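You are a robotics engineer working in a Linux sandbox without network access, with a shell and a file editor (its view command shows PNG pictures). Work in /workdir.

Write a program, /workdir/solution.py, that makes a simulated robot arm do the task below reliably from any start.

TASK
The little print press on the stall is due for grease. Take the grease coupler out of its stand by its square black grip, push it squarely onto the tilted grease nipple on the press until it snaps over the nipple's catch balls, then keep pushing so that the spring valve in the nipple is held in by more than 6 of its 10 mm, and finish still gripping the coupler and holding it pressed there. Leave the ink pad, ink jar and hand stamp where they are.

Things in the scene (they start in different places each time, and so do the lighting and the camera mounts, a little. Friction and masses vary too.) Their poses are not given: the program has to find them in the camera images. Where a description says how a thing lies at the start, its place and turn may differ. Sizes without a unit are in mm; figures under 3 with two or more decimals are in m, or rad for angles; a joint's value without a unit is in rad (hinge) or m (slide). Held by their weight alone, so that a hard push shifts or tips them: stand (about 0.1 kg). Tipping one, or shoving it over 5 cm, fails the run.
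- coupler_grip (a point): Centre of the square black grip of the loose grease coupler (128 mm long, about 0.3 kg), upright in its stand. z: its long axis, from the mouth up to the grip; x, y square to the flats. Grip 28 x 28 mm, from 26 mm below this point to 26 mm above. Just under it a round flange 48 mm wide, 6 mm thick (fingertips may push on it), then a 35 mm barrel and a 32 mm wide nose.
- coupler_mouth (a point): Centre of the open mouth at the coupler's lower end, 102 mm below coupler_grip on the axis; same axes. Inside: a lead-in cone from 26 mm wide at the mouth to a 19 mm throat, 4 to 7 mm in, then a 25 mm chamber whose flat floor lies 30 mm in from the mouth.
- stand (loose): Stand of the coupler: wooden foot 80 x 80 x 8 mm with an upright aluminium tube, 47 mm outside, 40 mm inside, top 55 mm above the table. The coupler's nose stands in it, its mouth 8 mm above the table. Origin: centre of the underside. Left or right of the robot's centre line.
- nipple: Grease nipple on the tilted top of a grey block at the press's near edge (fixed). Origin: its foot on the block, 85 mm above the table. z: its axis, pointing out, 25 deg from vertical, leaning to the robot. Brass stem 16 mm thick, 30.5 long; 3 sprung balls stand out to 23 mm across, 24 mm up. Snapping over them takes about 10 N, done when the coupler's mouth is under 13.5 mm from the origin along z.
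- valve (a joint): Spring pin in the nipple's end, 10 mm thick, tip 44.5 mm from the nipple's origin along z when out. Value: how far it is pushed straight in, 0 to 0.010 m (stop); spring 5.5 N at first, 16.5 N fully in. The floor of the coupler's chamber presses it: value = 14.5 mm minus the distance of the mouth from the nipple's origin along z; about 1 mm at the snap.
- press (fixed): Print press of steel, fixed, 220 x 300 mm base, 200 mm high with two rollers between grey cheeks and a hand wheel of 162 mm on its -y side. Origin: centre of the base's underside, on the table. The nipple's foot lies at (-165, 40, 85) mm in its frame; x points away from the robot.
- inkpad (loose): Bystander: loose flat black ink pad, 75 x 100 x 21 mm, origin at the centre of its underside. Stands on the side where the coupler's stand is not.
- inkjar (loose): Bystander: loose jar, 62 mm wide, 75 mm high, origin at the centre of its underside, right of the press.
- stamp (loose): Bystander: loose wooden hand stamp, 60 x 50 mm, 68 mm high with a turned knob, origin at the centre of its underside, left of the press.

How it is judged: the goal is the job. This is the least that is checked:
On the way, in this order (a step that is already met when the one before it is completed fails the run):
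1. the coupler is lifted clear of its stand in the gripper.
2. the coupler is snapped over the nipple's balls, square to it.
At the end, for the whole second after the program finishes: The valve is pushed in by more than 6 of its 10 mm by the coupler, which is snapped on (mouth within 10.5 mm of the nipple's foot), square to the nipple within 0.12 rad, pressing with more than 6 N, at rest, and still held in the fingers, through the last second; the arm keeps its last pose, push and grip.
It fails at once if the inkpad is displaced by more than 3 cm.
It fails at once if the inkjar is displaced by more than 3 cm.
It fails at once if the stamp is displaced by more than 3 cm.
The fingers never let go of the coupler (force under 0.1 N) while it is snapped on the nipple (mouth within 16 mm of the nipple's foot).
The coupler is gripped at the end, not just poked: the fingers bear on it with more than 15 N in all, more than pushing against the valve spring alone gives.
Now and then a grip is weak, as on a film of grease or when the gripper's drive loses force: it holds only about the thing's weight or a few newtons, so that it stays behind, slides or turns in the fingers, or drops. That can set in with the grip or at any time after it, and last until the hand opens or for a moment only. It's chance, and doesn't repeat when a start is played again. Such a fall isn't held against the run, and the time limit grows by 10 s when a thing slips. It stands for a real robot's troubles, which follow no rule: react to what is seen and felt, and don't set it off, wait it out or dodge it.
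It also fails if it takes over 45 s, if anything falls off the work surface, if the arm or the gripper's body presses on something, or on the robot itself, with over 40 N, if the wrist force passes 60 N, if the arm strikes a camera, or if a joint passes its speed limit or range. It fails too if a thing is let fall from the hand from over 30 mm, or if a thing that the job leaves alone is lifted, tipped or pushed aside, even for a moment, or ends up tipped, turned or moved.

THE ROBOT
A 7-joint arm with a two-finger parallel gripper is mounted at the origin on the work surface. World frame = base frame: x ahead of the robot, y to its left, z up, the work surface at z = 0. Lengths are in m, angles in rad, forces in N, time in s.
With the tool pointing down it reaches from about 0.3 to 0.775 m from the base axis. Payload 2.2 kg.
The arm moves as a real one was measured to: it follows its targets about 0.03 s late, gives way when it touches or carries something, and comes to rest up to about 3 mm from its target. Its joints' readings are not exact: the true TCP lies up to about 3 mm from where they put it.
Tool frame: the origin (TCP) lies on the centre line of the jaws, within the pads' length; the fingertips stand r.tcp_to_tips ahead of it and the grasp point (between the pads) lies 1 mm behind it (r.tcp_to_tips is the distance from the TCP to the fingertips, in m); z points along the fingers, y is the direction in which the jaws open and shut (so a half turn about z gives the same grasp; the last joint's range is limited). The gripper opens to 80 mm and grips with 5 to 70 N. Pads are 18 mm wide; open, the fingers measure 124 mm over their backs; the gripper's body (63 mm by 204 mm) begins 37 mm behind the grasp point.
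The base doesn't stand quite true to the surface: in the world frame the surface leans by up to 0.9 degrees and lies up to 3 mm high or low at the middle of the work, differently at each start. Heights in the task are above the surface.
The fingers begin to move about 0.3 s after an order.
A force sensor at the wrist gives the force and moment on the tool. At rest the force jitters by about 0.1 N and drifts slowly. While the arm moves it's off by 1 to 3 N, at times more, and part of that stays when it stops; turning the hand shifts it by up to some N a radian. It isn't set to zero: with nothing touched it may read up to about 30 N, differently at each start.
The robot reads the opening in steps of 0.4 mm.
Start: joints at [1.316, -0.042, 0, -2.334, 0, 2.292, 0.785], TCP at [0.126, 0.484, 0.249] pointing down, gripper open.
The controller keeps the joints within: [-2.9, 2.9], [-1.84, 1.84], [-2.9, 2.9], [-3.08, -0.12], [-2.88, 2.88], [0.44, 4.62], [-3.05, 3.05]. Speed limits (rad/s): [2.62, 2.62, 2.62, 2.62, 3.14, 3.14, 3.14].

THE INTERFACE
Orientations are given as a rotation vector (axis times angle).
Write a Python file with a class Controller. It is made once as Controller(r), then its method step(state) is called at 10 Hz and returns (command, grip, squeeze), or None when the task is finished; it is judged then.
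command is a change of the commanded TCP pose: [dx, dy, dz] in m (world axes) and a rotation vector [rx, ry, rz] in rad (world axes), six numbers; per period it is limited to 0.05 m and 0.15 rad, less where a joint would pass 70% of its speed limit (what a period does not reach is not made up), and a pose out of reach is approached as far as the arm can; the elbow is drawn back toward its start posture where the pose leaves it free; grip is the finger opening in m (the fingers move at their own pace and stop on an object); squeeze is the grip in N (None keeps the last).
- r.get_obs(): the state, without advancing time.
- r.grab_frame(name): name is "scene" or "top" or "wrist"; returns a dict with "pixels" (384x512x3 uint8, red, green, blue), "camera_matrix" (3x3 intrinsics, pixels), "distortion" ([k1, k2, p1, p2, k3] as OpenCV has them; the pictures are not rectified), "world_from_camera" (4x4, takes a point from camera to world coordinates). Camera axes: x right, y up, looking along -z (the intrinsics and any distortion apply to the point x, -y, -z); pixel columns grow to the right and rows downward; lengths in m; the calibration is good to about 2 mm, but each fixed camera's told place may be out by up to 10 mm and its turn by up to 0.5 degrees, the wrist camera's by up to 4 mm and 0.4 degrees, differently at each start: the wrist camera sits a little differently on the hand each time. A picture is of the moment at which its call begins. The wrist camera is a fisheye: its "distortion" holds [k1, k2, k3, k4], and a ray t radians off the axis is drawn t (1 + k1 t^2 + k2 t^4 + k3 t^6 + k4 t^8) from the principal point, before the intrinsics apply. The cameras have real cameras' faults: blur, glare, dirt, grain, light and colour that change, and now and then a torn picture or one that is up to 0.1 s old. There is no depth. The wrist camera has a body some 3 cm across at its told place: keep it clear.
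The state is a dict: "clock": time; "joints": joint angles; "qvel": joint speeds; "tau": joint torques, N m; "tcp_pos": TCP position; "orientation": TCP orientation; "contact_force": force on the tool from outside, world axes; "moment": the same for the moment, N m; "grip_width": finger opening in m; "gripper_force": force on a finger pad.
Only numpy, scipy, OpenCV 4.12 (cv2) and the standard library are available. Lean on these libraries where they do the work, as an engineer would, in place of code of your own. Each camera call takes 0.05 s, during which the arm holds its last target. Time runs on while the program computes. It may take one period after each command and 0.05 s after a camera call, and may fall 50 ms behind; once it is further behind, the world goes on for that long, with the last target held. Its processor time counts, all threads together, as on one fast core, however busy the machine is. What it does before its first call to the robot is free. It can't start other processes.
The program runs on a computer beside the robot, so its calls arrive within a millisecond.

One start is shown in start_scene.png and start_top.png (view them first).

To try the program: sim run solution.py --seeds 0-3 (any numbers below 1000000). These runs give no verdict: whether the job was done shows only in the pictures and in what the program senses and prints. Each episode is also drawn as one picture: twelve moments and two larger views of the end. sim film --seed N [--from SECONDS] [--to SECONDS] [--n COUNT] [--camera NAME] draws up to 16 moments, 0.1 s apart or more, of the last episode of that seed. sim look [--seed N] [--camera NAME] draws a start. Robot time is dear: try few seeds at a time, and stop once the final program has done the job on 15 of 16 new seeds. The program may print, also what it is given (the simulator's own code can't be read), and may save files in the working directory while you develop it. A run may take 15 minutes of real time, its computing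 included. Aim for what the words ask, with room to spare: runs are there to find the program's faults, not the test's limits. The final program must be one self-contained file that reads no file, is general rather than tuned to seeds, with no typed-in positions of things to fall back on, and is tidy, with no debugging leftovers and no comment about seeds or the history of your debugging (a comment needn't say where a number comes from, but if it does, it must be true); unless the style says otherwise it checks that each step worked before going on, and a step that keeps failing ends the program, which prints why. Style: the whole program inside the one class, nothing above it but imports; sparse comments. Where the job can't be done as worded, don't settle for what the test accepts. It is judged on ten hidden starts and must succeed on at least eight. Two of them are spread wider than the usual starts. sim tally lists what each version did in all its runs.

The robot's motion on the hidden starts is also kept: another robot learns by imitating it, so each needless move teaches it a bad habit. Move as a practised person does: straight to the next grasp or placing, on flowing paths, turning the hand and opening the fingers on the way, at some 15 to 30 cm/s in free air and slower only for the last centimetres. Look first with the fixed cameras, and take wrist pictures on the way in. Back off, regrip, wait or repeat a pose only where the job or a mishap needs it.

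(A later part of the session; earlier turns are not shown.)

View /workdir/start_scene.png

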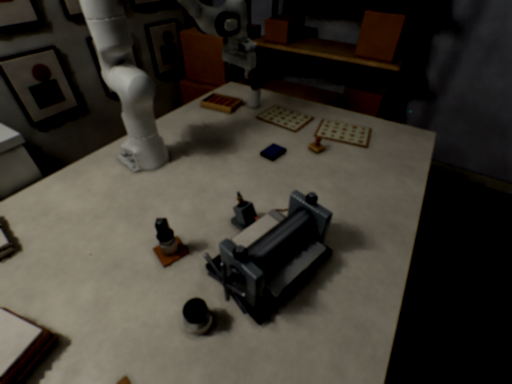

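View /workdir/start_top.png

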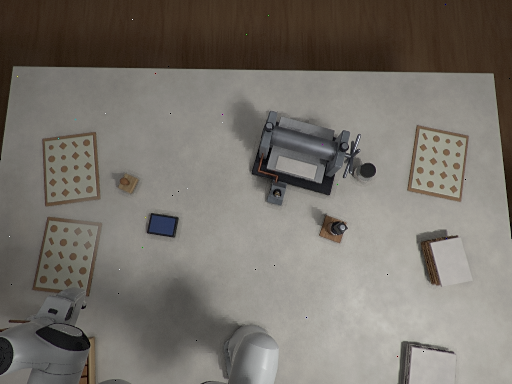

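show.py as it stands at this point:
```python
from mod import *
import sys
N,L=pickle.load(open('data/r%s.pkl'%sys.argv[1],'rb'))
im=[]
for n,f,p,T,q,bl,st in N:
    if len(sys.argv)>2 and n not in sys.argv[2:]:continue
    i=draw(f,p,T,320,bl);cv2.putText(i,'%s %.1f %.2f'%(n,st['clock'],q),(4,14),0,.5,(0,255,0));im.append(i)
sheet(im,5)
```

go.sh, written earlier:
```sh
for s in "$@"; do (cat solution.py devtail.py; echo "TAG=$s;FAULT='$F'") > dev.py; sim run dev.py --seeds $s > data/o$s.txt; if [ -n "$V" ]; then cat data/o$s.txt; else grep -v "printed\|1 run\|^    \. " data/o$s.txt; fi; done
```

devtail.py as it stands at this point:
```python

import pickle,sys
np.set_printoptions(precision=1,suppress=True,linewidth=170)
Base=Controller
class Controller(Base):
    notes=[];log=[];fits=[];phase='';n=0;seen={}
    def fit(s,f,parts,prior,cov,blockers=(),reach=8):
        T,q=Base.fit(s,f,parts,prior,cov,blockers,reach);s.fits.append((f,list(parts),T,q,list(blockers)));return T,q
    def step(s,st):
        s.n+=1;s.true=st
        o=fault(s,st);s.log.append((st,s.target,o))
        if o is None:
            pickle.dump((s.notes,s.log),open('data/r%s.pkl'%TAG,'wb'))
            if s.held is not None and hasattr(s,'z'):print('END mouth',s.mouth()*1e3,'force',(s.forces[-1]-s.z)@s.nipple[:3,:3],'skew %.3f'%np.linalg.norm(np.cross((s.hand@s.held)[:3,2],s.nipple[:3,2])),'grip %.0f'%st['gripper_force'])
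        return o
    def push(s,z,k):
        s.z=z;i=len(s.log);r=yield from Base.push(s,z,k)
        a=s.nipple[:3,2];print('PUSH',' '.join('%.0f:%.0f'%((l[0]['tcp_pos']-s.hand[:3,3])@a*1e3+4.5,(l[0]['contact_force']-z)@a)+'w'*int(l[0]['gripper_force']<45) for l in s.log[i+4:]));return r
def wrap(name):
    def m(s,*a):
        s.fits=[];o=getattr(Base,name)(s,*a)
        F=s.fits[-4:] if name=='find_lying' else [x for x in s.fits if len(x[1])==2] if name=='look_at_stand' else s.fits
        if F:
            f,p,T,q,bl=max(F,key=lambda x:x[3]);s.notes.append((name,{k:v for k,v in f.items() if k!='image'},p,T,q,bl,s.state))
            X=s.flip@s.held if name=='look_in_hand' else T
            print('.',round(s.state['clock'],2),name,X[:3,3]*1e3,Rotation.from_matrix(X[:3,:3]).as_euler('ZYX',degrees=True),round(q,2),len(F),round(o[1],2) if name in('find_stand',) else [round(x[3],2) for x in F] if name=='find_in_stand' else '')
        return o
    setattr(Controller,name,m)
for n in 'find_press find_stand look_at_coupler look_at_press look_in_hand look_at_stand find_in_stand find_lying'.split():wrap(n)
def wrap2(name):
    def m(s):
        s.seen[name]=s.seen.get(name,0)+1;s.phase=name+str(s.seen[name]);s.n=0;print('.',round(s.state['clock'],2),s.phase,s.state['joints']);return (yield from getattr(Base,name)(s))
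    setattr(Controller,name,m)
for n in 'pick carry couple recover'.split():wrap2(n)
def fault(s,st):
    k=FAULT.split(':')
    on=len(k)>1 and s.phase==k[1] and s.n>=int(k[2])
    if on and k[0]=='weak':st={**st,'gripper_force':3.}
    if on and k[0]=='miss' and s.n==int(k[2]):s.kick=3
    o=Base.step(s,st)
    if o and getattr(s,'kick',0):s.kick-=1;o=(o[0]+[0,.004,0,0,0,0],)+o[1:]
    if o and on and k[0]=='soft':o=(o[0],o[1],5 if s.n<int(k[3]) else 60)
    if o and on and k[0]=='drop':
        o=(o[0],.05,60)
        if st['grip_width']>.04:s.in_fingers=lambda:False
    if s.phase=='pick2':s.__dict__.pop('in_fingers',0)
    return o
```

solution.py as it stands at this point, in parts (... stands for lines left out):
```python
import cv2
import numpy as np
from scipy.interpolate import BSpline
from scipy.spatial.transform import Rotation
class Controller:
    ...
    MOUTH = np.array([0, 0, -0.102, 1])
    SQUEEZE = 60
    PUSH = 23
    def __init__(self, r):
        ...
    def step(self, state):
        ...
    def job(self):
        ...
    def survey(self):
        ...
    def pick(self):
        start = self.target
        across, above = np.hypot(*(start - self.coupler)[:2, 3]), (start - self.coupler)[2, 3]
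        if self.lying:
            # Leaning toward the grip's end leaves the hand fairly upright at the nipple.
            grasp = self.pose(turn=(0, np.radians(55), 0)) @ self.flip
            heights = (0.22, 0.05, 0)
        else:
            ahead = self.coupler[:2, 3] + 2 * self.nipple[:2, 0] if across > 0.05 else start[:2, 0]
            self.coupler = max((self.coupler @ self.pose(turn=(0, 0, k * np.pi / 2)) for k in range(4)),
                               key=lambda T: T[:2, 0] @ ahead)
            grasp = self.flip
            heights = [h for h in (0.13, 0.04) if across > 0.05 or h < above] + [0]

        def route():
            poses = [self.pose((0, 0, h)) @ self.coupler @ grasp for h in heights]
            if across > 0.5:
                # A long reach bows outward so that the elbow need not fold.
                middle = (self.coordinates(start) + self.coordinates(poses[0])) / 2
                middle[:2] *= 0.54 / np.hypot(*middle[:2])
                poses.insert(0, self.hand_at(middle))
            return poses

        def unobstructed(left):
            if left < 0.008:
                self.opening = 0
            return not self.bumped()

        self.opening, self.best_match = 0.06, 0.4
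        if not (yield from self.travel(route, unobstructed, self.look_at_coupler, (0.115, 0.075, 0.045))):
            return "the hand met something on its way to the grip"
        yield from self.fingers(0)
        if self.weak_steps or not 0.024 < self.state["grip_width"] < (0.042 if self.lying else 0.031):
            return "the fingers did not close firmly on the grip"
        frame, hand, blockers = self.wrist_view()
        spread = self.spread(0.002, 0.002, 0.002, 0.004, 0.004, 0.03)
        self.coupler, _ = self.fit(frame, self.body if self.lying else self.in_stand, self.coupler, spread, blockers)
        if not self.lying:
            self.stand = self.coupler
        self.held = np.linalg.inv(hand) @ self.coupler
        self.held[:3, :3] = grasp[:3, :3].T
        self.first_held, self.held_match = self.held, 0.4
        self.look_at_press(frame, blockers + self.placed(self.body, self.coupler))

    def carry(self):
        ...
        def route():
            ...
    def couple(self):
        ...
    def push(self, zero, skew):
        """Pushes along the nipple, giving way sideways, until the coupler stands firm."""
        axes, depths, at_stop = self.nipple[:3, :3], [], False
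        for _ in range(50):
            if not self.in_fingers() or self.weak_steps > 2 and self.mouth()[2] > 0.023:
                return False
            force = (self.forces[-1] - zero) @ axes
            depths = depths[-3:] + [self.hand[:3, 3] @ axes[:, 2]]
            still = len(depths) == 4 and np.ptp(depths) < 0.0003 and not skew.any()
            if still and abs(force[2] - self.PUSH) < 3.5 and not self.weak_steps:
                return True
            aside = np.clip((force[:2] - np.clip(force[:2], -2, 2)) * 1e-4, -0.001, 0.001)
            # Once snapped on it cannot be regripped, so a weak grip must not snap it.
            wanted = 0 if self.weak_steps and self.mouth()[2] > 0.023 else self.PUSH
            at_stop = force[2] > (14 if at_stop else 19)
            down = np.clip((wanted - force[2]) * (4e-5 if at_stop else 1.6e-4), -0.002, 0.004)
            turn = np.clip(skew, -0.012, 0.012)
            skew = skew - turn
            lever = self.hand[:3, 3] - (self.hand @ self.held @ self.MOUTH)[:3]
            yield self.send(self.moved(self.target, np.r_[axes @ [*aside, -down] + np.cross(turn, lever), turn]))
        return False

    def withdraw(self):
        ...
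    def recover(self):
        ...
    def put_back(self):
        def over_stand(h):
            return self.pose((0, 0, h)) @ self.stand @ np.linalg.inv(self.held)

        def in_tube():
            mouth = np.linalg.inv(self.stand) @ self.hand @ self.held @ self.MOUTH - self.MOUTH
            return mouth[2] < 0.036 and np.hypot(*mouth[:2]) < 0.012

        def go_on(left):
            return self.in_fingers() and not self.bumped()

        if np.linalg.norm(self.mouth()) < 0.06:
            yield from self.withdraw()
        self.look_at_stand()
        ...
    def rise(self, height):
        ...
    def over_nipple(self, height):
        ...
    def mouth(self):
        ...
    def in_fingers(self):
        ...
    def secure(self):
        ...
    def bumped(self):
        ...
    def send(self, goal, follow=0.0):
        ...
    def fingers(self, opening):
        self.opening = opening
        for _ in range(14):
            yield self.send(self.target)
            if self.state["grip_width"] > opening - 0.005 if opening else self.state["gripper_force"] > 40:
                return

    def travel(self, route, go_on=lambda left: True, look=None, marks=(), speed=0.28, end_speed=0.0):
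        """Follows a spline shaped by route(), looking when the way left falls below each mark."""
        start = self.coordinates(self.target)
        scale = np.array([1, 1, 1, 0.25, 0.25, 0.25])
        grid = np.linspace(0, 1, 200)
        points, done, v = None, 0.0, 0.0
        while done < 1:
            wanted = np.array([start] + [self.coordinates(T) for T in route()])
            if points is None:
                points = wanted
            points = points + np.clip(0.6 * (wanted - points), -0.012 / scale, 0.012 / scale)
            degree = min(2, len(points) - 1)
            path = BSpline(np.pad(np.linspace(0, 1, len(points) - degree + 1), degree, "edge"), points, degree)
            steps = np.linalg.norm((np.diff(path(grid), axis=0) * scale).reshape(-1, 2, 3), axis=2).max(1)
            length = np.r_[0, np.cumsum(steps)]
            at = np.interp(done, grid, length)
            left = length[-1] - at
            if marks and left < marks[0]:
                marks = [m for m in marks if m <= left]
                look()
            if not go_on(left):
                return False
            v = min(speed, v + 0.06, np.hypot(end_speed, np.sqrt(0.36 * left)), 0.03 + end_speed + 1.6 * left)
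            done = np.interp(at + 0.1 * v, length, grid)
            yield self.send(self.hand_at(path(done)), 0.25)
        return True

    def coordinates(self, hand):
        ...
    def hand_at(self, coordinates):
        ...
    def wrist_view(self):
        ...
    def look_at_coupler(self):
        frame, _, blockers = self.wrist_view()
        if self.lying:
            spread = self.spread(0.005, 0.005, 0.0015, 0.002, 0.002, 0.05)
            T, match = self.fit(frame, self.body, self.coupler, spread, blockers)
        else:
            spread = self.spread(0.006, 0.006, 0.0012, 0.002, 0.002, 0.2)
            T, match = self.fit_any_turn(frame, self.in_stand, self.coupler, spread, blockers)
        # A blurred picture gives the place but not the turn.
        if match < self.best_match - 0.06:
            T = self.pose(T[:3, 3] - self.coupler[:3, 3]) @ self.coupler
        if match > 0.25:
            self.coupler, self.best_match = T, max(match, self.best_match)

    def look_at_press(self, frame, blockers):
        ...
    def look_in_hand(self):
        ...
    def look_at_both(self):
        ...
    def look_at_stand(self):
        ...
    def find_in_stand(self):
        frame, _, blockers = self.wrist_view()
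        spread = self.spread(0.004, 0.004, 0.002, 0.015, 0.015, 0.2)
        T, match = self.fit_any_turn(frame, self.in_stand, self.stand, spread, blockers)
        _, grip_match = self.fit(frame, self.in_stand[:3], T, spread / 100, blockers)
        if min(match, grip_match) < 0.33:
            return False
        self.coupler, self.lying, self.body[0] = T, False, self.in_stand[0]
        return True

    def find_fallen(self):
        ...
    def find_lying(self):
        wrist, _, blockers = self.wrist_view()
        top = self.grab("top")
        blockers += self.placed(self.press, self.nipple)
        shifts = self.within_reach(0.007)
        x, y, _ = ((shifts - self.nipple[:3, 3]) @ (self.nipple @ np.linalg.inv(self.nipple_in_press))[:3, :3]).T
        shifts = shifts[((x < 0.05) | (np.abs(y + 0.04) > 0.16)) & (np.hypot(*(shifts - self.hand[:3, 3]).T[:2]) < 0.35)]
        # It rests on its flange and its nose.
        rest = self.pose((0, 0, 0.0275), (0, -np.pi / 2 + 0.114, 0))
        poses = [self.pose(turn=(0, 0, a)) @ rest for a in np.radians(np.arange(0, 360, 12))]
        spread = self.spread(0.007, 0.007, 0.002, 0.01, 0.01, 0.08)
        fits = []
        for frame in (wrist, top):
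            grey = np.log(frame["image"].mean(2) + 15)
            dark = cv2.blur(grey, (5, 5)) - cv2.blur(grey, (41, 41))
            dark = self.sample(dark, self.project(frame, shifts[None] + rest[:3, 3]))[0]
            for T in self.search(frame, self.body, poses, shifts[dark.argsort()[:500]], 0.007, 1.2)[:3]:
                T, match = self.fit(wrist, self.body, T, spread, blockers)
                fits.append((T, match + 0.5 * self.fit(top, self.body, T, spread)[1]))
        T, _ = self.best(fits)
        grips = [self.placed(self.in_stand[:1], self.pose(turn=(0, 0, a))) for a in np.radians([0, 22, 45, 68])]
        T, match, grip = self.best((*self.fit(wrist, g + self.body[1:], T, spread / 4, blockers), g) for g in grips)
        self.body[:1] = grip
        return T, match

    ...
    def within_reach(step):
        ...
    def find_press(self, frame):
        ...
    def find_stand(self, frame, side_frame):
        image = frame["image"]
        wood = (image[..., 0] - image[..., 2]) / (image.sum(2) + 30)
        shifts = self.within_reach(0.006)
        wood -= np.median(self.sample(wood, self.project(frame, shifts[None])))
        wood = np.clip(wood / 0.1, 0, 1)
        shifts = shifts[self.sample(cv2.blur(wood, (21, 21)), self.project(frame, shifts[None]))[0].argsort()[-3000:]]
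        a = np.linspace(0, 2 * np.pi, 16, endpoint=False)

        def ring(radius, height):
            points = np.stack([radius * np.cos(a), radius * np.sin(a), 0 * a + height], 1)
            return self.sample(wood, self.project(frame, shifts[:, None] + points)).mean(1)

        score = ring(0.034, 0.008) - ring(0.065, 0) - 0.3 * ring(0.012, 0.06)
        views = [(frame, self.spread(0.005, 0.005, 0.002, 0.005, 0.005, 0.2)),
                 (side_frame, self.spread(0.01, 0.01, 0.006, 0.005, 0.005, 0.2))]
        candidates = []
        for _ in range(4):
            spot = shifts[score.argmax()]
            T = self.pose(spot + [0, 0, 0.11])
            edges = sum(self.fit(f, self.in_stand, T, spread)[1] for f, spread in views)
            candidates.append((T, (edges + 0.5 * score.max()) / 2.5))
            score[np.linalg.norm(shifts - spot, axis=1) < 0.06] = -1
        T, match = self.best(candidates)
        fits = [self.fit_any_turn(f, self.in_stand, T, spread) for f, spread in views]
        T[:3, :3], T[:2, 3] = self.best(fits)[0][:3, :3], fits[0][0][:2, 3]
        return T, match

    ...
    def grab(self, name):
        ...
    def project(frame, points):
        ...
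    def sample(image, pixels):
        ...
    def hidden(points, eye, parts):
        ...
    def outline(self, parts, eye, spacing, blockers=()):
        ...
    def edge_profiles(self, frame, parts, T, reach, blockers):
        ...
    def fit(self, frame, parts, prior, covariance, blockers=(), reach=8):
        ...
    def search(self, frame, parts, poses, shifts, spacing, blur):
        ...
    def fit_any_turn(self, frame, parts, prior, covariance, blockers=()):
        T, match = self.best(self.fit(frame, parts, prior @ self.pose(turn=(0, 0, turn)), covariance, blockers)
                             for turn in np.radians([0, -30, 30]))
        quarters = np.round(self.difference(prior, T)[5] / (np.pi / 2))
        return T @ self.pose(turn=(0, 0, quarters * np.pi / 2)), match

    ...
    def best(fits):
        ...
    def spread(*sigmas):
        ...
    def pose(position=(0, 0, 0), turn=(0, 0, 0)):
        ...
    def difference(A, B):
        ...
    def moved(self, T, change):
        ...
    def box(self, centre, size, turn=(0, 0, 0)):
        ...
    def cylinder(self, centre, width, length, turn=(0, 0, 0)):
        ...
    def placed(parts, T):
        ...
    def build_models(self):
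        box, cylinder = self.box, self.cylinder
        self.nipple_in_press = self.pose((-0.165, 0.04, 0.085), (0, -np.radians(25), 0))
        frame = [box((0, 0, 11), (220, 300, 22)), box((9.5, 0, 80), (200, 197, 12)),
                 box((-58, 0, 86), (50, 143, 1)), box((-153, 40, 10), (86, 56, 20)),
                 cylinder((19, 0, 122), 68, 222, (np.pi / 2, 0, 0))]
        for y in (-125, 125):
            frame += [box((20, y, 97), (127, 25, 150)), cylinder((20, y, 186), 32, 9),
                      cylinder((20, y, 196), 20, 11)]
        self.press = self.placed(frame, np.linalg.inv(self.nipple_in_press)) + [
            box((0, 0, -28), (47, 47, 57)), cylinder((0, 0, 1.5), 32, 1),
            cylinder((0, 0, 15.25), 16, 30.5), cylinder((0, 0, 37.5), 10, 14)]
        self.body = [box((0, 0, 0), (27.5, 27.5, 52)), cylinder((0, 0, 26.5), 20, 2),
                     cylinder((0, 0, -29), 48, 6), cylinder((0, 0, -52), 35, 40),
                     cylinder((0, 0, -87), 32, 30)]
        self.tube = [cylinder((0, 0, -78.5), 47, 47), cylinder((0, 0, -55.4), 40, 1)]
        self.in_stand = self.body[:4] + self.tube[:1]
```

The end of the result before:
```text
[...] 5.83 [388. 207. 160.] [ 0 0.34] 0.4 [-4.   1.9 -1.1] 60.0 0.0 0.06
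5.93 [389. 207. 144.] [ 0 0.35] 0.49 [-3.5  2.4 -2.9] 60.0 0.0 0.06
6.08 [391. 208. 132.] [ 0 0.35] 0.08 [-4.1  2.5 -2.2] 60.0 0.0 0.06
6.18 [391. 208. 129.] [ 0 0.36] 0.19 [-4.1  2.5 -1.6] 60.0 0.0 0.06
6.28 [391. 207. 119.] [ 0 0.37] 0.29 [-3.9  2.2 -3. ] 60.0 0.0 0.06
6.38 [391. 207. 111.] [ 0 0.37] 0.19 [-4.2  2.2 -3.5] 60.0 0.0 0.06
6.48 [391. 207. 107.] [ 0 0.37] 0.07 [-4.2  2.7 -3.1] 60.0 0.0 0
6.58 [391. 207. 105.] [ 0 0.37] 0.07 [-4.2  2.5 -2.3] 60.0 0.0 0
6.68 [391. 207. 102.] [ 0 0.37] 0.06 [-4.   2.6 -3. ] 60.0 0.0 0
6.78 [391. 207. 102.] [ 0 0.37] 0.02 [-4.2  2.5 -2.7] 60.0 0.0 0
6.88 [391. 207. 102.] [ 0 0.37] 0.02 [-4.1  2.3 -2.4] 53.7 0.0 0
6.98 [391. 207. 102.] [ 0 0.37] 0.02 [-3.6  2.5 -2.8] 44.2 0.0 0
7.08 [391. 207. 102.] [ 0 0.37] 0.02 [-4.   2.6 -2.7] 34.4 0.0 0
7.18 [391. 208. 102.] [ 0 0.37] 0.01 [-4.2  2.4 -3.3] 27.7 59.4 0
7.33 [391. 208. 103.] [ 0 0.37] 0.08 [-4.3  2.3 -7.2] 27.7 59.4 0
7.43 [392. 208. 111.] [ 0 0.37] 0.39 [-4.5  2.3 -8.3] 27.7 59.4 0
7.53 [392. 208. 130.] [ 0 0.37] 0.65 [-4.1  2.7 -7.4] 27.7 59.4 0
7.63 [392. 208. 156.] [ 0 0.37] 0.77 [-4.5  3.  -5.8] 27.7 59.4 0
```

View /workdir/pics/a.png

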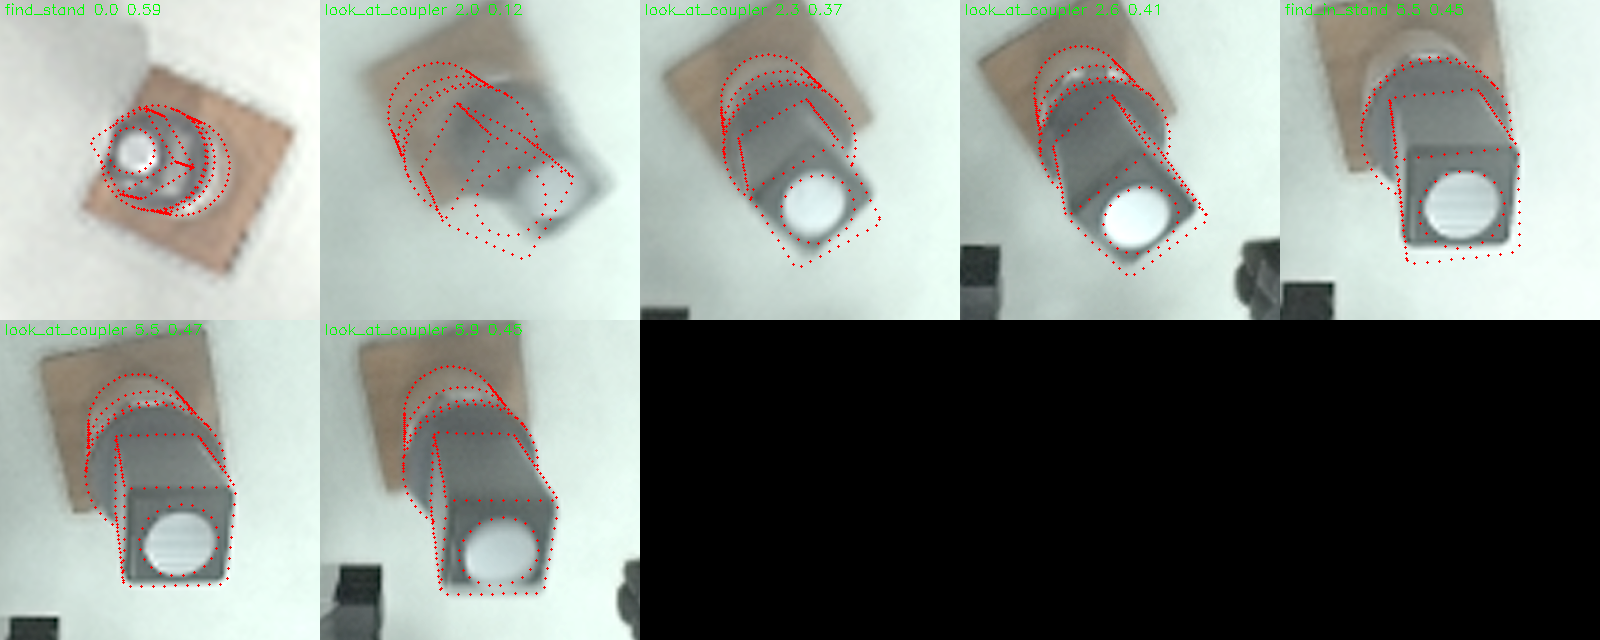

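```bash
cd /workdir; cat > t4.py <<'E'
import pickle,numpy as np,cv2,glob
from solution import Controller
np.set_printoptions(precision=0,suppress=True,linewidth=190)
c=Controller(None);b,cy=c.box,c.cylinder
def prep(f,w=True):f=dict(f);f['fisheye']=w;f['image']=cv2.GaussianBlur(f['pixels'].astype('f'),(0,0),.7);return f
D=[]
for s in range(13):
    N,L=pickle.load(open('data/r%d.pkl'%s,'rb'))
    D.append((prep(N[1][1],False),N[1][3],[(prep(n[1]),n[5]) for n in N if 'coupler' in n[0]][:3]))
yaw=lambda T:np.degrees(np.arctan2(T[1,0],T[0,0]));wr=lambda a:(np.array(a)+45)%90-45
for w,top,cap,fl,sz in [(27.5,26,20,48,.0012),(27.5,26,20,48,.003),(26.5,25,20,48,.003),(27,24.5,20,47.5,.003),(26,25,19.5,47.5,.003),(26.5,25,20,48,.002)]:
    M=[b((0,0,(top-26)/2),(w,w,top+26)),cy((0,0,26),cap,2),cy((0,0,-29),fl,6)]+c.in_stand[3:];Y=[];Q=[];Z=[];P=[];TY=[]
    for ft,T0,F in D:
        T=T0.copy();T[2,3]=.11;o=[]
        for f,bl in F:
            U,q=c.fit_any_turn(f,M,T,c.spread(.007,.007,sz,.002,.002,.2),bl);o.append((U,q))
            if q>.25:T=U
        for i in range(3):T,_=c.fit(f,M,T,c.spread(.002,.002,.003,.001,.001,.1),bl)
        Y.append(wr([yaw(U)-yaw(T) for U,q in o]));Q.append([q for U,q in o]);Z.append([o[-1][0][2,3]*1e3,T[2,3]*1e3])
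        TY.append(wr(yaw(c.fit_any_turn(ft,M,c.pose(T0[:3,3]),c.spread(.002,.002,.001,.003,.003,.3))[0])-yaw(T)))
    print(w,top,cap,fl,sz,np.mean(Q,0)*100,np.min(Q,0)*100);print(np.array(TY));print(np.array(Y).T);print(np.array(Z).T)
E
OMP_NUM_THREADS=1 python3 t4.py
```

```text
27.5 26 20 48 0.0012 [33. 45. 49.] [24. 32. 38.]
[-18.   6.  -1.   6.  -0.   4. -10.   3.   3.  -6. -34.  -6.  16.]
[[-10. -12.   1.  23.  -4.  -3.  -3.   5.  -8. -18.   4.  14.  -4.]
 [ -1.   1.   2.  -7.   2. -15.   1.  -1.   0.   1.  -1. -14.  -5.]
 [ -1.  -0.   1.  14.   0.  -4.  -0.   0.   0.   1.   1.  -1.  -3.]]
[[107. 110. 104. 109. 106. 109. 112. 104. 107. 106. 106. 106. 110.]
 [106. 110. 102. 101. 105. 103. 113. 102. 106. 105. 105. 100. 110.]]
27.5 26 20 48 0.003 [33. 48. 51.] [20. 35. 38.]
[-18.   6.  -1.   6.  -0.   4. -10.   3.   3.  -6. -34.  -6.  16.]
[[-20. -14.   8.   5.  -4.  -2.  -9.   8.  -9. -18.   1.  13.  -4.]
 [ -2.  -1.  -1.  -7.   2. -14.   1.  -1.  -2.  -2.  -1.  -6.  -5.]
 [ -0.   0.  -0.   8.  -0.  -0.   0.  -0.  -0.  -0.  -0.  -0.  -0.]]
[[106. 109. 102. 102. 105. 103. 113. 102. 106. 105. 105. 100. 110.]
 [106. 109. 102. 102. 105. 103. 113. 102. 106. 105. 105. 100. 110.]]
26.5 25 20 48 0.003 [34. 46. 50.] [21. 35. 37.]
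[ -1.   6.   0.  19.   3.   2.  -8.   2. -10.   3. -37.  -8. -15.]
[[ -7. -16.   1.   4. -25.  -2.  10.   2. -10. -16.   4.  13.  -5.]
 [ -0.   1.  -1.  -7.   1. -13.  -0.  -1.  -2.  -2.  -1.  -4.  -6.]
 [ -0.   0.  -0.  -0.  -0.   0.  -0.   0.  -0.  -0.  -0.  -0.  -0.]]
[[108. 112. 104. 103. 108. 106. 115. 105. 108. 107. 108. 102. 113.]
 [108. 112. 104. 103. 108. 105. 115. 105. 108. 107. 108. 102. 114.]]
27 24.5 20 47.5 0.003 [34. 48. 51.] [25. 35. 38.]
[ -1.   7. -10.  -5.  -1.  -5.   6.   3.   4.   1.  -8.  -7. -14.]
[[ -7. -11.   2.   4. -21.  -3. -10.   0. -10. -18.   4.  14.  -2.]
 [  0.  -0.   1.  -6.   2. -16.  -1.  -1.  -2.  -1.  -0.   0.  -4.]
 [ -0.   0.   0.   0.   0.   0.  -0.   0.  -1.   1.   0.  -0.   1.]]
[[109. 111. 104. 104. 108. 106. 115. 105. 108. 108. 108. 102. 113.]
 [109. 111. 104. 104. 108. 105. 115. 104. 109. 107. 108. 102. 113.]]
26 25 19.5 47.5 0.003 [34. 47. 51.] [25. 33. 36.]
[  0.   7. -15.  -7.  -3.   1. -10.   2.  20.   3. -40.  -8.  16.]
[[ -7. -13.   1.   3. -25.  -2.  -6.   8. -13. -16.   5.  14.  -3.]
 [ -1.   1.   1.  -6.   1. -14.  -9.  -0.  -2.  -2.  -1.  -0.  -6.]
 [ -0.   0.   0.  -0.   0.   1.  -7.  -0.  -0.  -0.   0.  -0.  -0.]]
[[110. 113. 106. 105. 109. 107. 115. 106. 109. 108. 109. 103. 114.]
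 [110. 113. 105. 105. 109. 107. 116. 106. 110. 108. 109. 103. 115.]]
26.5 25 20 48 0.002 [33. 46. 50.] [19. 34. 37.]
[ -1.   7.   0.  19.   3.   2.  -9.   2. -10.   3. -37.  -8. -14.]
[[ -7. -27.  -0.   4.  12.  -2.  14.   8.  -9. -17.   4.  12.  -2.]
 [ -1.   1.  -0.  -4.   1. -15.  -9.  -1.  -2.  -4.   0.  -4.  -8.]
 [ -0.   0.  -0.   0.   0.  -1.  -0.   0.  -0.  -0.  -0.  -0.   1.]]
[[108. 111. 105. 104. 108. 107. 115. 105. 108. 108. 108. 103. 112.]
 [108. 112. 104. 103. 108. 105. 115. 105. 108. 107. 108. 102. 113.]]
```

```bash
cd /workdir; python3 - <<'E'
s=open('solution.py').read()
def rep(a,b):
    global s
    assert s.count(a)==1,a
    s=s.replace(a,b)
rep("axes, depths, at_stop = self.nipple[:3, :3], [], False","axes, depths = self.nipple[:3, :3], []")
rep("""            at_stop = force[2] > (14 if at_stop else 19)
            down = np.clip((wanted - force[2]) * (4e-5 if at_stop else 1.6e-4), -0.002, 0.004)""",
"""            down = np.interp(wanted - force[2], (-22, 0, 4, 7, 22), (-0.001, 0, 0.0002, 0.0006, 0.004))""")
rep("np.ptp(depths) < 0.0003 and not skew.any()\n            if still and abs(force[2] - self.PUSH) < 3.5","np.ptp(depths) < 0.0003 and not skew.any()\n            if still and abs(force[2] - self.PUSH) < 4")
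rep("PUSH = 23","PUSH = 24")
rep("self.opening, self.best_match = 0.06, 0.4","self.opening, self.sightings = 0.06, []")
rep("self.spread(0.006, 0.006, 0.0012, 0.002, 0.002, 0.2)","self.spread(0.007, 0.007, 0.003, 0.002, 0.002, 0.2)")
rep("""        # A blurred picture gives the place but not the turn.
        if match < self.best_match - 0.06:""","""        # The first picture, taken at speed, and any other blurred one give the place but not the turn.
        if match < max(self.sightings, default=1) - 0.06:""")
rep("""        if match > 0.25:
            self.coupler, self.best_match = T, max(match, self.best_match)
""","""        if match > 0.22:
            self.coupler = T
        self.sightings.append(match)
""")
rep("""            if left < 0.008:
                self.opening = 0
            return not self.bumped()
""","""            if left < 0.008:
                self.opening = 0
            return not self.bumped() and (left >= 0.045 or max(self.sightings) > 0.25)
""")
rep("def unobstructed(","def go_on(");rep("route, unobstructed,","route, go_on,")
rep("the hand met something on its way to the grip","the grip is out of sight or the way to it is blocked")
rep("""            if self.state["grip_width"] > opening - 0.005 if opening else self.state["gripper_force"] > 40:
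""","""            width, force = self.state["grip_width"], self.state["gripper_force"]
            if (width > opening - 0.005) if opening else (force > 40 and width < 0.029):
""")
rep("for _ in range(14):","for _ in range(12):")
rep("""        fits = [self.fit_any_turn(f, self.in_stand, T, spread) for f, spread in views]
        T[:3, :3], T[:2, 3] = self.best(fits)[0][:3, :3], fits[0][0][:2, 3]
        return T, match""","""        T = self.pose(self.fit_any_turn(frame, self.in_stand, T, views[0][1])[0][:3, 3])
        T, _ = self.fit_any_turn(frame, self.in_stand, T, self.spread(0.002, 0.002, 0.001, 0.002, 0.002, 0.3))
        return T, match""")
rep("""        self.body = [box((0, 0, 0), (27.5, 27.5, 52)), cylinder((0, 0, 26.5), 20, 2),
                     cylinder((0, 0, -29), 48, 6), cylinder((0, 0, -52), 35, 40),
                     cylinder((0, 0, -87), 32, 30)]""","""        self.grip = box((0, 0, 0), (27.5, 27.5, 52))
        self.body = [self.grip, cylinder((0, 0, 26), 20, 2), cylinder((0, 0, -29), 48, 6),
                     cylinder((0, 0, -52), 35, 40), cylinder((0, 0, -87), 32, 30)]""")
rep("        self.in_stand = self.body[:4] + self.tube[:1]","        # Its rounded corners make the grip look smaller from above.\n        self.in_stand = [box((0, 0, -0.75), (27, 27, 50.5))] + self.body[1:4] + self.tube[:1]")
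rep("T, False, self.in_stand[0]","T, False, self.grip")
rep("""        T, _ = self.best(fits)
        grips = [self.placed(self.in_stand[:1], self.pose(turn=(0, 0, a))) for a in np.radians([0, 22, 45, 68])]
        T, match, grip = self.best((*self.fit(wrist, g + self.body[1:], T, spread / 4, blockers), g) for g in grips)
""","""        return self.fit_any_roll(wrist, self.best(fits)[0], spread / 4, blockers)

    def fit_any_roll(self, frame, prior, covariance, blockers):
        grips = [self.placed([self.grip], self.pose(turn=(0, 0, a))) for a in np.radians([0, 22, 45, 68])]
        T, match, grip = self.best((*self.fit(frame, g + self.body[1:], prior, covariance, blockers), g) for g in grips)
""")
rep("T, match = self.fit(frame, self.body, self.coupler, spread, blockers)","T, match = self.fit_any_roll(frame, self.coupler, spread, blockers)")
rep("""        self.coupler, _ = self.fit(frame, self.body if self.lying else self.in_stand, self.coupler, spread, blockers)
        if not self.lying:
            self.stand = self.coupler
""","""        if self.lying:
            self.coupler, _ = self.fit_any_roll(frame, self.coupler, spread, blockers)
        else:
            self.coupler, _ = self.fit(frame, self.in_stand, self.coupler, spread, blockers)
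            self.stand = self.coupler
""")
rep("grasp = self.flip\n","grasp = self.pose((0, 0, -0.003)) @ self.flip\n")
rep("self.pose(turn=(0, 0, turn)), covariance, blockers)","self.pose(turn=(0, 0, turn)), covariance, blockers, 14)")
rep("""            points = points + np.clip(0.6 * (wanted - points), -0.012 / scale, 0.012 / scale)""","""            points = points + np.clip(0.6 * (wanted - points), -0.02 / scale, 0.02 / scale)""")
open('solution.py','w').write(s)
d=open('devtail.py').read()
d=d.replace("    o=Base.step(s,st)\n","    if on and k[0]=='soft':st={**st,'gripper_force':60.}\n    o=Base.step(s,st)\n").replace("s.kick=3","s.kick=3").replace("[0,.004,0,0,0,0]","[0,.006,0,0,0,0]")
open('devtail.py','w').write(d)
E
bash go.sh 11; V=1 F=soft:couple1:0:999 bash go.sh 13|tail -22; F=miss:couple1:1 bash go.sh 14;  F=drop:carry1:1 bash go.sh 15; F=drop:carry1:7 bash go.sh 16;F=weak:couple1:4 bash go.sh 17
```

```text
seed 11: ran (9.47 s, 0.32 s of it while the program computed)
  peaks (forces smoothed over 0.04 s; joint_speed as a share of its limit): {'wrist_N': 19.72, 'joint_speed': 0.31}
    PUSH 32:-1 28:-1 24:4 22:8 20:5 15:-2 11:8 10:10 9:11 7:14 6:15 5:16 5:17 5:20 5:21
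    Done: the coupler is snapped on and holds the valve in.
    END mouth [1.4 0.5 8.9] force [-3.8 -1.8 21.5] skew 0.003 grip 60
seed 11 drawn, picture: /workdir/pics/film_25_11.png
    . 4.23 look_at_coupler [ 410.5 -315.2  105.2] [-32.3   0.   -0. ] 0.6 3 
    . 4.48 look_at_coupler [ 409.  -313.3  107.5] [-34.4  -0.   -0. ] 0.57 3 
    . 5.73 look_at_press [579.3  18.8  81.7] [ -7.7 -24.6   0. ] 0.58 1 
    . 5.73 carry1 [-0.4  0.3 -0.3 -2.3  0.2  2.6  0.6]
    . 6.78 look_in_hand [-0.3 -2.7  6.5] [-0.   0.5  0.1] 0.5 1 
    . 6.78 look_at_press [579.5  15.4  81.2] [ -8.2 -24.6   0.4] 0.36 1 
    . 7.33 look_in_hand [-0.  -2.9  2. ] [0.1 1.4 0.1] 0.49 1 
    . 7.33 look_at_press [578.1  15.6  82.2] [ -8.5 -25.    0.4] 0.38 1 
    . 7.88 look_in_hand [-0.5 -2.8  7.6] [0.1 0.  0.2] 0.54 1 
    . 7.88 look_at_press [578.3  15.2  80.4] [ -8.2 -25.2   0.3] 0.47 1 
    . 8.13 look_in_hand [-0.3 -3.   4.8] [0.3 1.  0.2] 0.46 1 
    . 8.13 look_at_press [578.1  15.1  78.8] [ -8.2 -25.4   0.3] 0.51 1 
    . 8.28 look_in_hand [-0.9 -2.9  6.9] [ 0.3 -0.5  0.3] 0.55 1 
    . 8.28 look_at_press [578.2  15.7  79.8] [ -8.3 -25.5   0.2] 0.53 1 
    . 8.53 couple1 [-0.3 -0.   0.3 -2.6 -0.5  3.   1.4]
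    PUSH 37:0w 33:6w 30:5w 29:8w 27:4w 21:5w 18:8w 17:10w 16:12w 14:12w 12:12w 11:12w 9:12w 7:13w 6:14w 5:15w 5:21w 5:20w 5:21w
    . 10.83 look_in_hand [-1.6 -2.8 11. ] [0.3 0.8 0.2] 0.47 1 
    . 10.83 look_at_press [577.4  16.   79.7] [ -8.3 -25.3   0.3] 0.53 1 
    Done: the coupler is snapped on and holds the valve in.
    END mouth [2.2 0.2 7.1] force [-2.8 -0.6 21.3] skew 0.003 grip 5
seed 13 drawn, picture: /workdir/pics/film_26_13.png
1 run
seed 14: ran (11.97 s, 0.33 s of it while the program computed)
  peaks (forces smoothed over 0.04 s; joint_speed as a share of its limit): {'wrist_N': 21.1, 'joint_speed': 0.33}
    PUSH 9:3 7:12 6:17 6:16 5:18 5:20 5:20 5:20
    PUSH 32:0 28:0 24:5 22:9 20:4 15:-3 12:9 10:11 9:13 7:14 6:15 5:16 5:17 5:18 5:20 5:20
    Done: the coupler is snapped on and holds the valve in.
    END mouth [1.1 1.4 6.8] force [-3.8 -0.6 20.9] skew 0.014 grip 60
seed 14 drawn, picture: /workdir/pics/film_27_14.png
seed 15: ran (12.94 s, 0.64 s of it while the program computed)
  peaks (forces smoothed over 0.04 s; joint_speed as a share of its limit): {'wrist_N': 18.17, 'joint_speed': 0.33}
    Trouble: the coupler slipped on the way
    PUSH 29:0 26:1 23:8 22:9 19:4 14:6 11:9 11:10 9:12 7:14 6:15 6:16 5:16 5:17 5:19 5:20
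    Done: the coupler is snapped on and holds the valve in.
    END mouth [1.6 1.9 8.4] force [-2.6 -3.3 20.7] skew 0.015 grip 60
seed 15 drawn, picture: /workdir/pics/film_28_15.png
seed 16: ran (20.48 s, 1.43 s of it while the program computed)
  peaks (forces smoothed over 0.04 s; joint_speed as a share of its limit): {'wrist_N': 17.85, 'joint_speed': 0.76}
    Trouble: the coupler slipped on the way
    PUSH 33:-0 29:-1 25:0 23:7 23:9 20:6 13:6 11:8 12:9 10:11 8:13 7:13 6:14 6:15 5:16 5:18 5:19
    Done: the coupler is snapped on and holds the valve in.
    END mouth [-3.5 -1.5  5.5] force [-0.5  0.1 20. ] skew 0.022 grip 60
seed 16 drawn, picture: /workdir/pics/film_29_16.png
seed 17: ran (18.26 s, 0.36 s of it while the program computed)
  peaks (forces smoothed over 0.04 s; joint_speed as a share of its limit): {'wrist_N': 19.16, 'joint_speed': 0.25}
    PUSH 7:-0 4:-1
    Trouble: the coupler slipped at the nipple
    PUSH 29:-0 25:-0 23:7 21:7 17:1 12:7 11:10 10:11 8:12 6:14 6:15 5:16 5:18 5:20 5:21
    Done: the coupler is snapped on and holds the valve in.
    END mouth [ 5.3 -0.7 13.8] force [-4.  -0.9 21.3] skew 0.045 grip 60
seed 17 drawn, picture: /workdir/pics/film_30_17.png
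```

```bash
cd /workdir; grep -v look_at_press data/o17.txt; python3 show.py 17 look_in_hand
```

View /workdir/pics/a.png

```text
seed 17: ran (18.26 s, 0.36 s of it while the program computed)
  peaks (forces smoothed over 0.04 s; joint_speed as a share of its limit): {'wrist_N': 19.16, 'joint_speed': 0.25}
  printed:
    . 0.0 find_press [567.9  27.2  81.8] [ -4.9 -24.9   0.2] 0.64 2 
    . 0.0 find_stand [365.5 282.5 109.7] [12.8  0.   0. ] 0.6 14 0.62
    . 0.0 pick1 [ 1.3 -0.   0.  -2.3  0.   2.3  0.8]
    . 1.81 look_at_coupler [374.6 267.6 110. ] [-1.5  0.  -0. ] 0.35 3 
    . 2.06 look_at_coupler [375.4 271.3 111.3] [12.9 -0.   0. ] 0.37 3 
    . 2.41 look_at_coupler [373.7 272.5 114.8] [14.  -0.1  0. ] 0.56 3 
    . 3.66 carry1 [ 0.8  0.2 -0.1 -2.5  0.1  2.7  1.1]
    . 4.51 look_in_hand [-0.8 -0.5  2.3] [ 0.  -0.3 -0. ] 0.5 1 
    . 4.96 look_in_hand [-0.2 -0.4  4.9] [-0.  -0.3 -0. ] 0.54 1 
    . 5.51 look_in_hand [-0.  -0.4  4.7] [-0.  0. -0.] 0.53 1 
    . 5.76 look_in_hand [-0.2 -0.5  4.6] [-0.1 -0.1 -0. ] 0.51 1 
    . 6.01 look_in_hand [-0.1 -0.4  4.6] [-0.1 -0.2 -0. ] 0.51 1 
    . 6.16 couple1 [ 0.2 -0.  -0.2 -2.6 -0.3  3.   1.2]
    PUSH 7:-0 4:-1
    . 6.76 look_in_hand [-0.2 -0.4  4.6] [-0.1 -0.2 -0.1] 0.53 1 
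    Trouble: the coupler slipped at the nipple
    . 6.76 recover1 [ 0.2  0.  -0.2 -2.6 -0.3  3.1  1.2]
    . 7.51 look_in_hand [-0.1 -0.4  4.9] [-0.1 -0.4 -0.1] 0.52 1 
    . 8.66 look_in_hand [-0.  -0.3  4.1] [-0.1  0.2 -0.1] 0.53 1 
    . 9.01 look_in_hand [-0.4 -0.5  2.8] [-0.1  0.1 -0.1] 0.52 1 
    . 9.36 look_in_hand [-1.4 -0.5  1.3] [-0.  -0.7 -0.1] 0.51 1 
    . 9.36 look_at_stand [375.4 272.3 114.9] [15.2 -0.2 -0.1] 0.45 1 
    . 9.51 look_in_hand [-1.  -0.6  1.9] [ 0.  -0.5 -0.1] 0.54 1 
    . 9.51 look_at_stand [375.  273.4 114.9] [15.2 -0.2 -0.1] 0.64 1 
    . 10.96 look_in_hand [-1.1 -0.1  5.8] [-0.  -3.3 -0.1] 0.49 1 
    . 10.96 look_at_stand [374.1 272.4 114.9] [15.2 -0.1 -0.1] 0.45 1 
    . 11.71 find_in_stand [375.1 273.  115.1] [15.5  0.   0. ] 0.65 4 [np.float64(0.6), np.float64(0.46), np.float64(0.6), np.float64(0.65)]
    . 11.71 pick2 [ 0.6  0.2  0.1 -2.5 -0.   2.7  1.2]
    . 11.71 look_at_coupler [375.  272.9 115.1] [15.4  0.1  0. ] 0.59 3 
    . 12.51 carry2 [ 0.6  0.2  0.  -2.5 -0.   2.7  1.2]
    . 13.36 look_in_hand [-0.4 -0.5  0.3] [-0.  -0.2 -0. ] 0.49 1 
    . 13.81 look_in_hand [-0.4 -0.6  0.5] [-0.1 -0.2  0.1] 0.52 1 
    . 14.36 look_in_hand [ 0.4 -0.4  2.4] [-0.1  0.3  0.2] 0.52 1 
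    . 14.61 look_in_hand [ 0.4 -0.4  3.1] [-0.2  0.   0.2] 0.51 1 
    . 14.86 look_in_hand [ 0.3 -0.4  2.6] [-0.2  0.1  0.2] 0.48 1 
    . 15.01 couple2 [ 0.1 -0.  -0.1 -2.6 -0.3  3.   1.2]
    PUSH 29:-0 25:-0 23:7 21:7 17:1 12:7 11:10 10:11 8:12 6:14 6:15 5:16 5:18 5:20 5:21
    . 16.91 look_in_hand [0.1 0.2 6.7] [-0.2 -2.2  0.1] 0.47 1 
    Done: the coupler is snapped on and holds the valve in.
    END mouth [ 5.3 -0.7 13.8] force [-4.  -0.9 21.3] skew 0.045 grip 60
seed 17 drawn, picture: /workdir/pics/film_30_17.png
1 run
```

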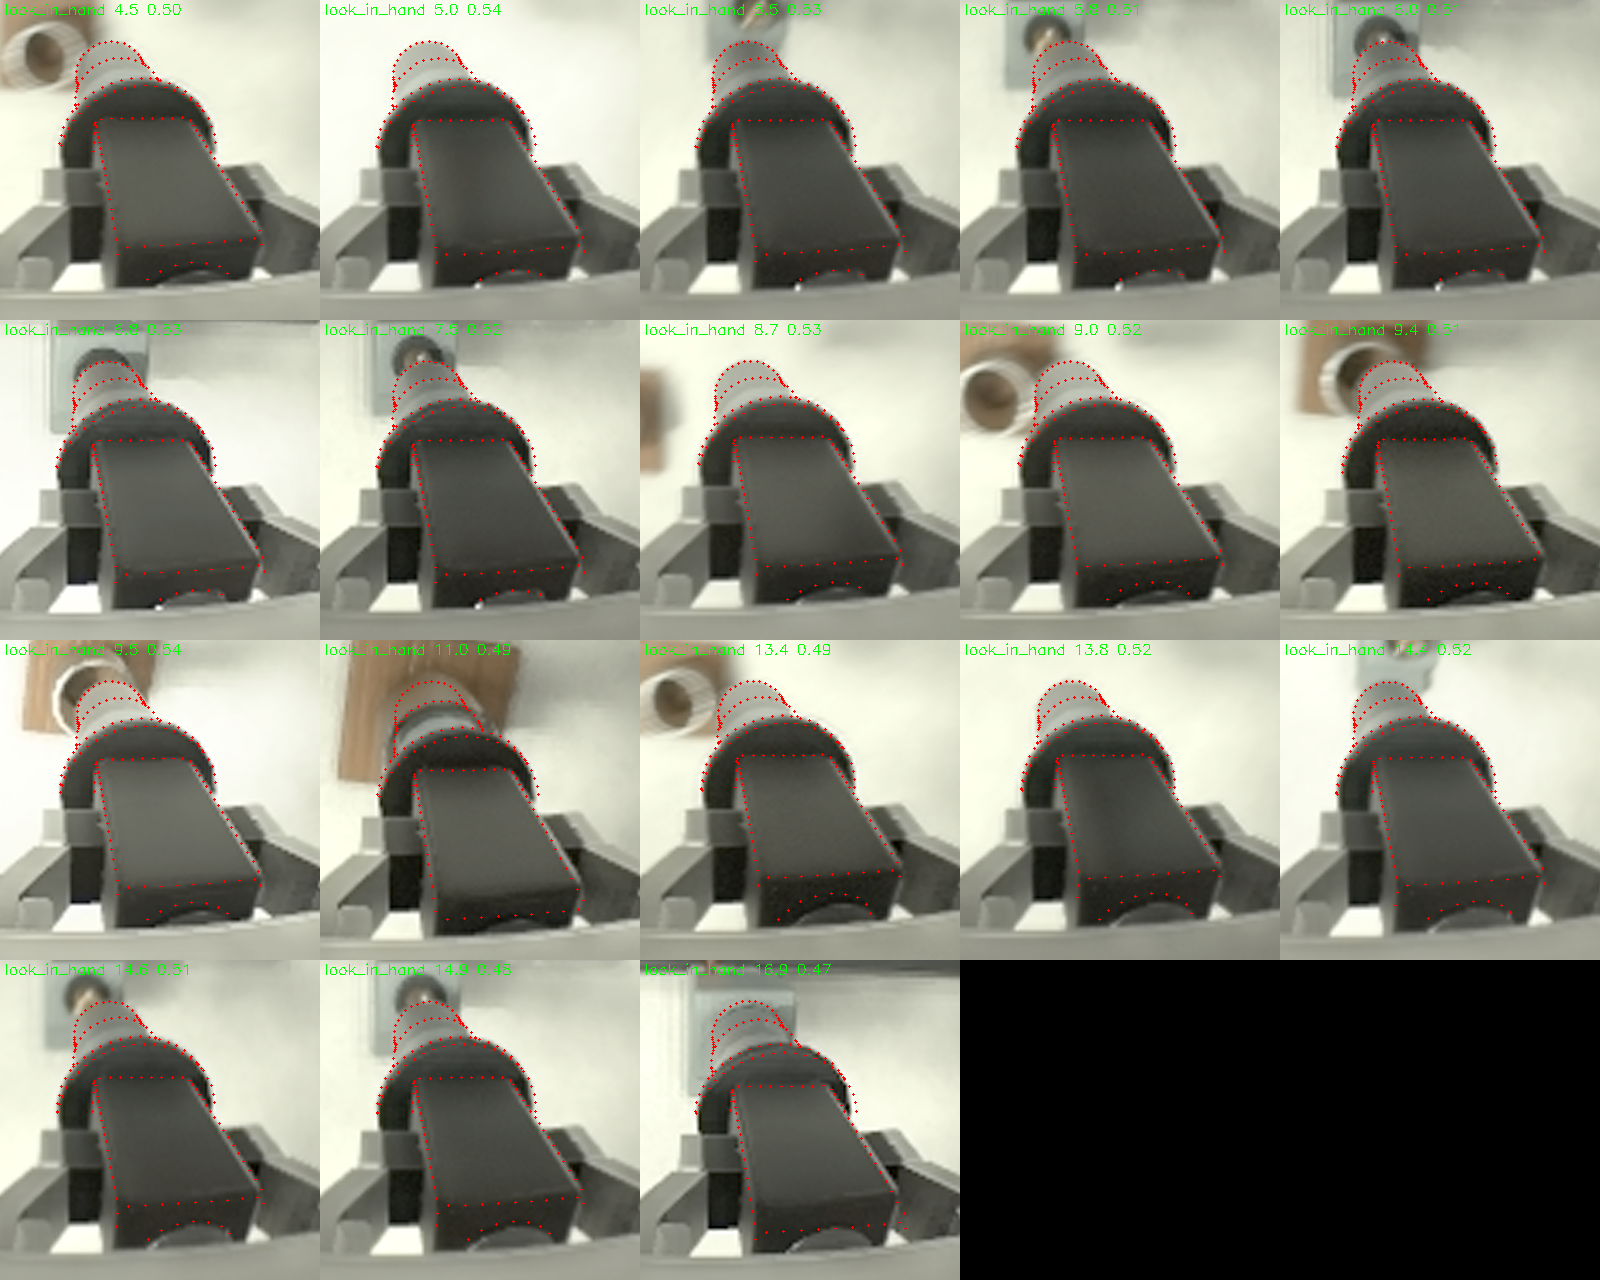

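```bash
cd /workdir; cat > t5.py <<'E'
import pickle,numpy as np,cv2,sys
from solution import Controller
np.set_printoptions(precision=1,suppress=True,linewidth=190)
c=Controller(None);b,cy=c.box,c.cylinder
def prep(f,w=True):f=dict(f);f['fisheye']=w;f['image']=cv2.GaussianBlur(f['pixels'].astype('f'),(0,0),.7);return f
R=[]
for s in (0,1,2,4,5,6,7,8,9,10,11,13,14,15,17):
    N,L=pickle.load(open('data/r%d.pkl'%s,'rb'))
    R.append(([[prep(n[1]),n[3],n[5]] for n in N if n[0] in('held','look_in_hand')][-6:],N[-1][3]))
M=dict(w=27.5,top=26,bot=-26,cz=28,cd=20,fz=-31,fd=47.5,ft=1,bz=-72,bd=35)
def model(m):
    g=type('o',(),m)
    return [b((0,0,(g.top+g.bot)/2),(g.w,g.w,g.top-g.bot)),cy((0,0,g.cz-.5),g.cd,1),cy((0,0,g.fz-g.ft/2),g.fd,g.ft),cy((0,0,(g.bz-32)/2),g.bd,-32-g.bz),cy((0,0,(g.bz-102)/2),32,102+g.bz)]
def fit(f,P,T,bl,s=(.002,.0015,.004,.003,.04,.005)):
    A=np.kron(np.eye(2),T[:3,:3]);return c.fit(f,P,T,A@c.spread(*s)@A.T,bl)
def ev(P):
    o=[]
    for H,Nn in R:
        m=[]
        for f,T,bl in H:
            T,q=fit(f,P,T,bl);T,q=fit(f,P,T,bl);m.append([*(np.linalg.inv(Nn)@H[-1][0]['world_from_camera']@np.linalg.inv(f['world_from_camera'])@T@c.MOUTH)[:3]*1e3,q*100])
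        o.append(m)
    o=np.array(o);md=np.median(o,1);print(md.T,'\nmean',md.mean(0),'sd',md.std(0),'within',(o-md[:,None]).std((0,1)),'max',abs(o-md[:,None]).max((0,1)))
ev(c.body)
if sys.argv[1]=='2':M.update(fz=-27,ft=4.5)
F=[h[:] for H,_ in R for h in H[1:4]]
def score(m):
    P=model(m);t=0
    for f,T,bl in F:
        k,J,w=c.edge_profiles(f,P,T,3,bl);s=k/(k+.25);t+=((s[:,6]-s.mean(1))*w).sum()
    return t
for it in range(4):
    for h in F:h[1]=fit(h[0],model(M),h[1],h[2])[0]
    for k in M:
        if k!='ft':M[k]=max([M[k]+d for d in (0,-.5,.5,-1,1)],key=lambda x:score({**M,k:x}))
print(M,score(M));ev(model(M))
E
export OMP_NUM_THREADS=1; python3 t5.py 1 > /tmp/1 & python3 t5.py 2 >/tmp/2; wait; cat /tmp/1; tail -6 /tmp/2
```

```text
[[ 2.3  2.2  2.4  2.5  1.2  1.8  2.4  2.8  3.5  2.2  1.7  3.6  1.7  1.5  1.5]
 [-0.   0.  -1.   0.5 -0.3 -0.  -1.5  0.9  0.6  0.3  0.4  0.2  1.8  1.9 -1.2]
 [ 8.2  6.8 10.7  8.   6.6  8.3  5.6  8.5 11.   6.4  8.4  2.9  5.9  9.1  9.6]
 [47.7 46.9 47.3 63.3 54.4 53.3 54.2 49.7 47.1 53.8 50.9 52.3 51.9 42.  50.3]] 
mean [ 2.2  0.2  7.7 51. ] sd [0.7 0.9 2.  4.7] within [1.7 0.3 1.6 3. ] max [10.4  1.8 10.  10.3]
{'w': 27.0, 'top': 26, 'bot': -26.5, 'cz': 28, 'cd': 20.5, 'fz': -30.5, 'fd': 48.5, 'ft': 1, 'bz': -75.0, 'bd': 33.5} 975.475525757374
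[[ 2.2  1.9  2.4  2.5  1.   1.7  2.3  1.7  3.7  1.8  1.8  5.1  1.4  1.3  1.7]
 [-0.  -0.3 -1.1  0.6 -0.3  0.  -1.5  0.6  0.4  0.2  0.2  0.5  1.6  1.9 -1.2]
 [ 8.8  6.6 10.3  8.7  6.5  8.5  5.8  6.7 10.2  7.1  7.5  3.6  6.4  8.7 10.8]
 [54.5 54.6 47.9 66.4 60.6 58.2 57.7 54.1 51.2 58.3 59.2 57.8 53.4 41.5 54.6]] 
mean [ 2.2  0.1  7.7 55.3] sd [1.  0.9 1.9 5.6] within [1.  0.3 1.5 3. ] max [ 4.9  1.9  8.3 10.6]
{'w': 27.5, 'top': 26, 'bot': -25.0, 'cz': 28, 'cd': 20, 'fz': -28.5, 'fd': 48.0, 'ft': 4.5, 'bz': -75.5, 'bd': 32.0} 1223.253860101889
[[ 2.4  2.6  2.3  2.9  1.5  1.9  2.6  2.2  4.1  2.4  2.3  4.8  1.6  1.8  1.7]
 [-0.1 -0.1 -1.1  0.6 -0.1 -0.  -1.4  0.6  0.5  0.3  0.3  0.4  1.6  1.7 -1.3]
 [ 7.9  6.2 10.2  8.1  7.4  7.8  5.5  7.  10.2  6.7  7.3  3.3  5.8  8.2  9.9]
 [49.7 51.6 44.1 56.  53.2 51.1 51.3 50.6 46.1 54.1 52.6 52.1 49.4 40.  54.4]] 
mean [ 2.5  0.1  7.4 50.4] sd [0.9 0.9 1.8 4.1] within [1.3 0.3 1.4 2.3] max [ 8.2  1.6 10.   9.5]
```

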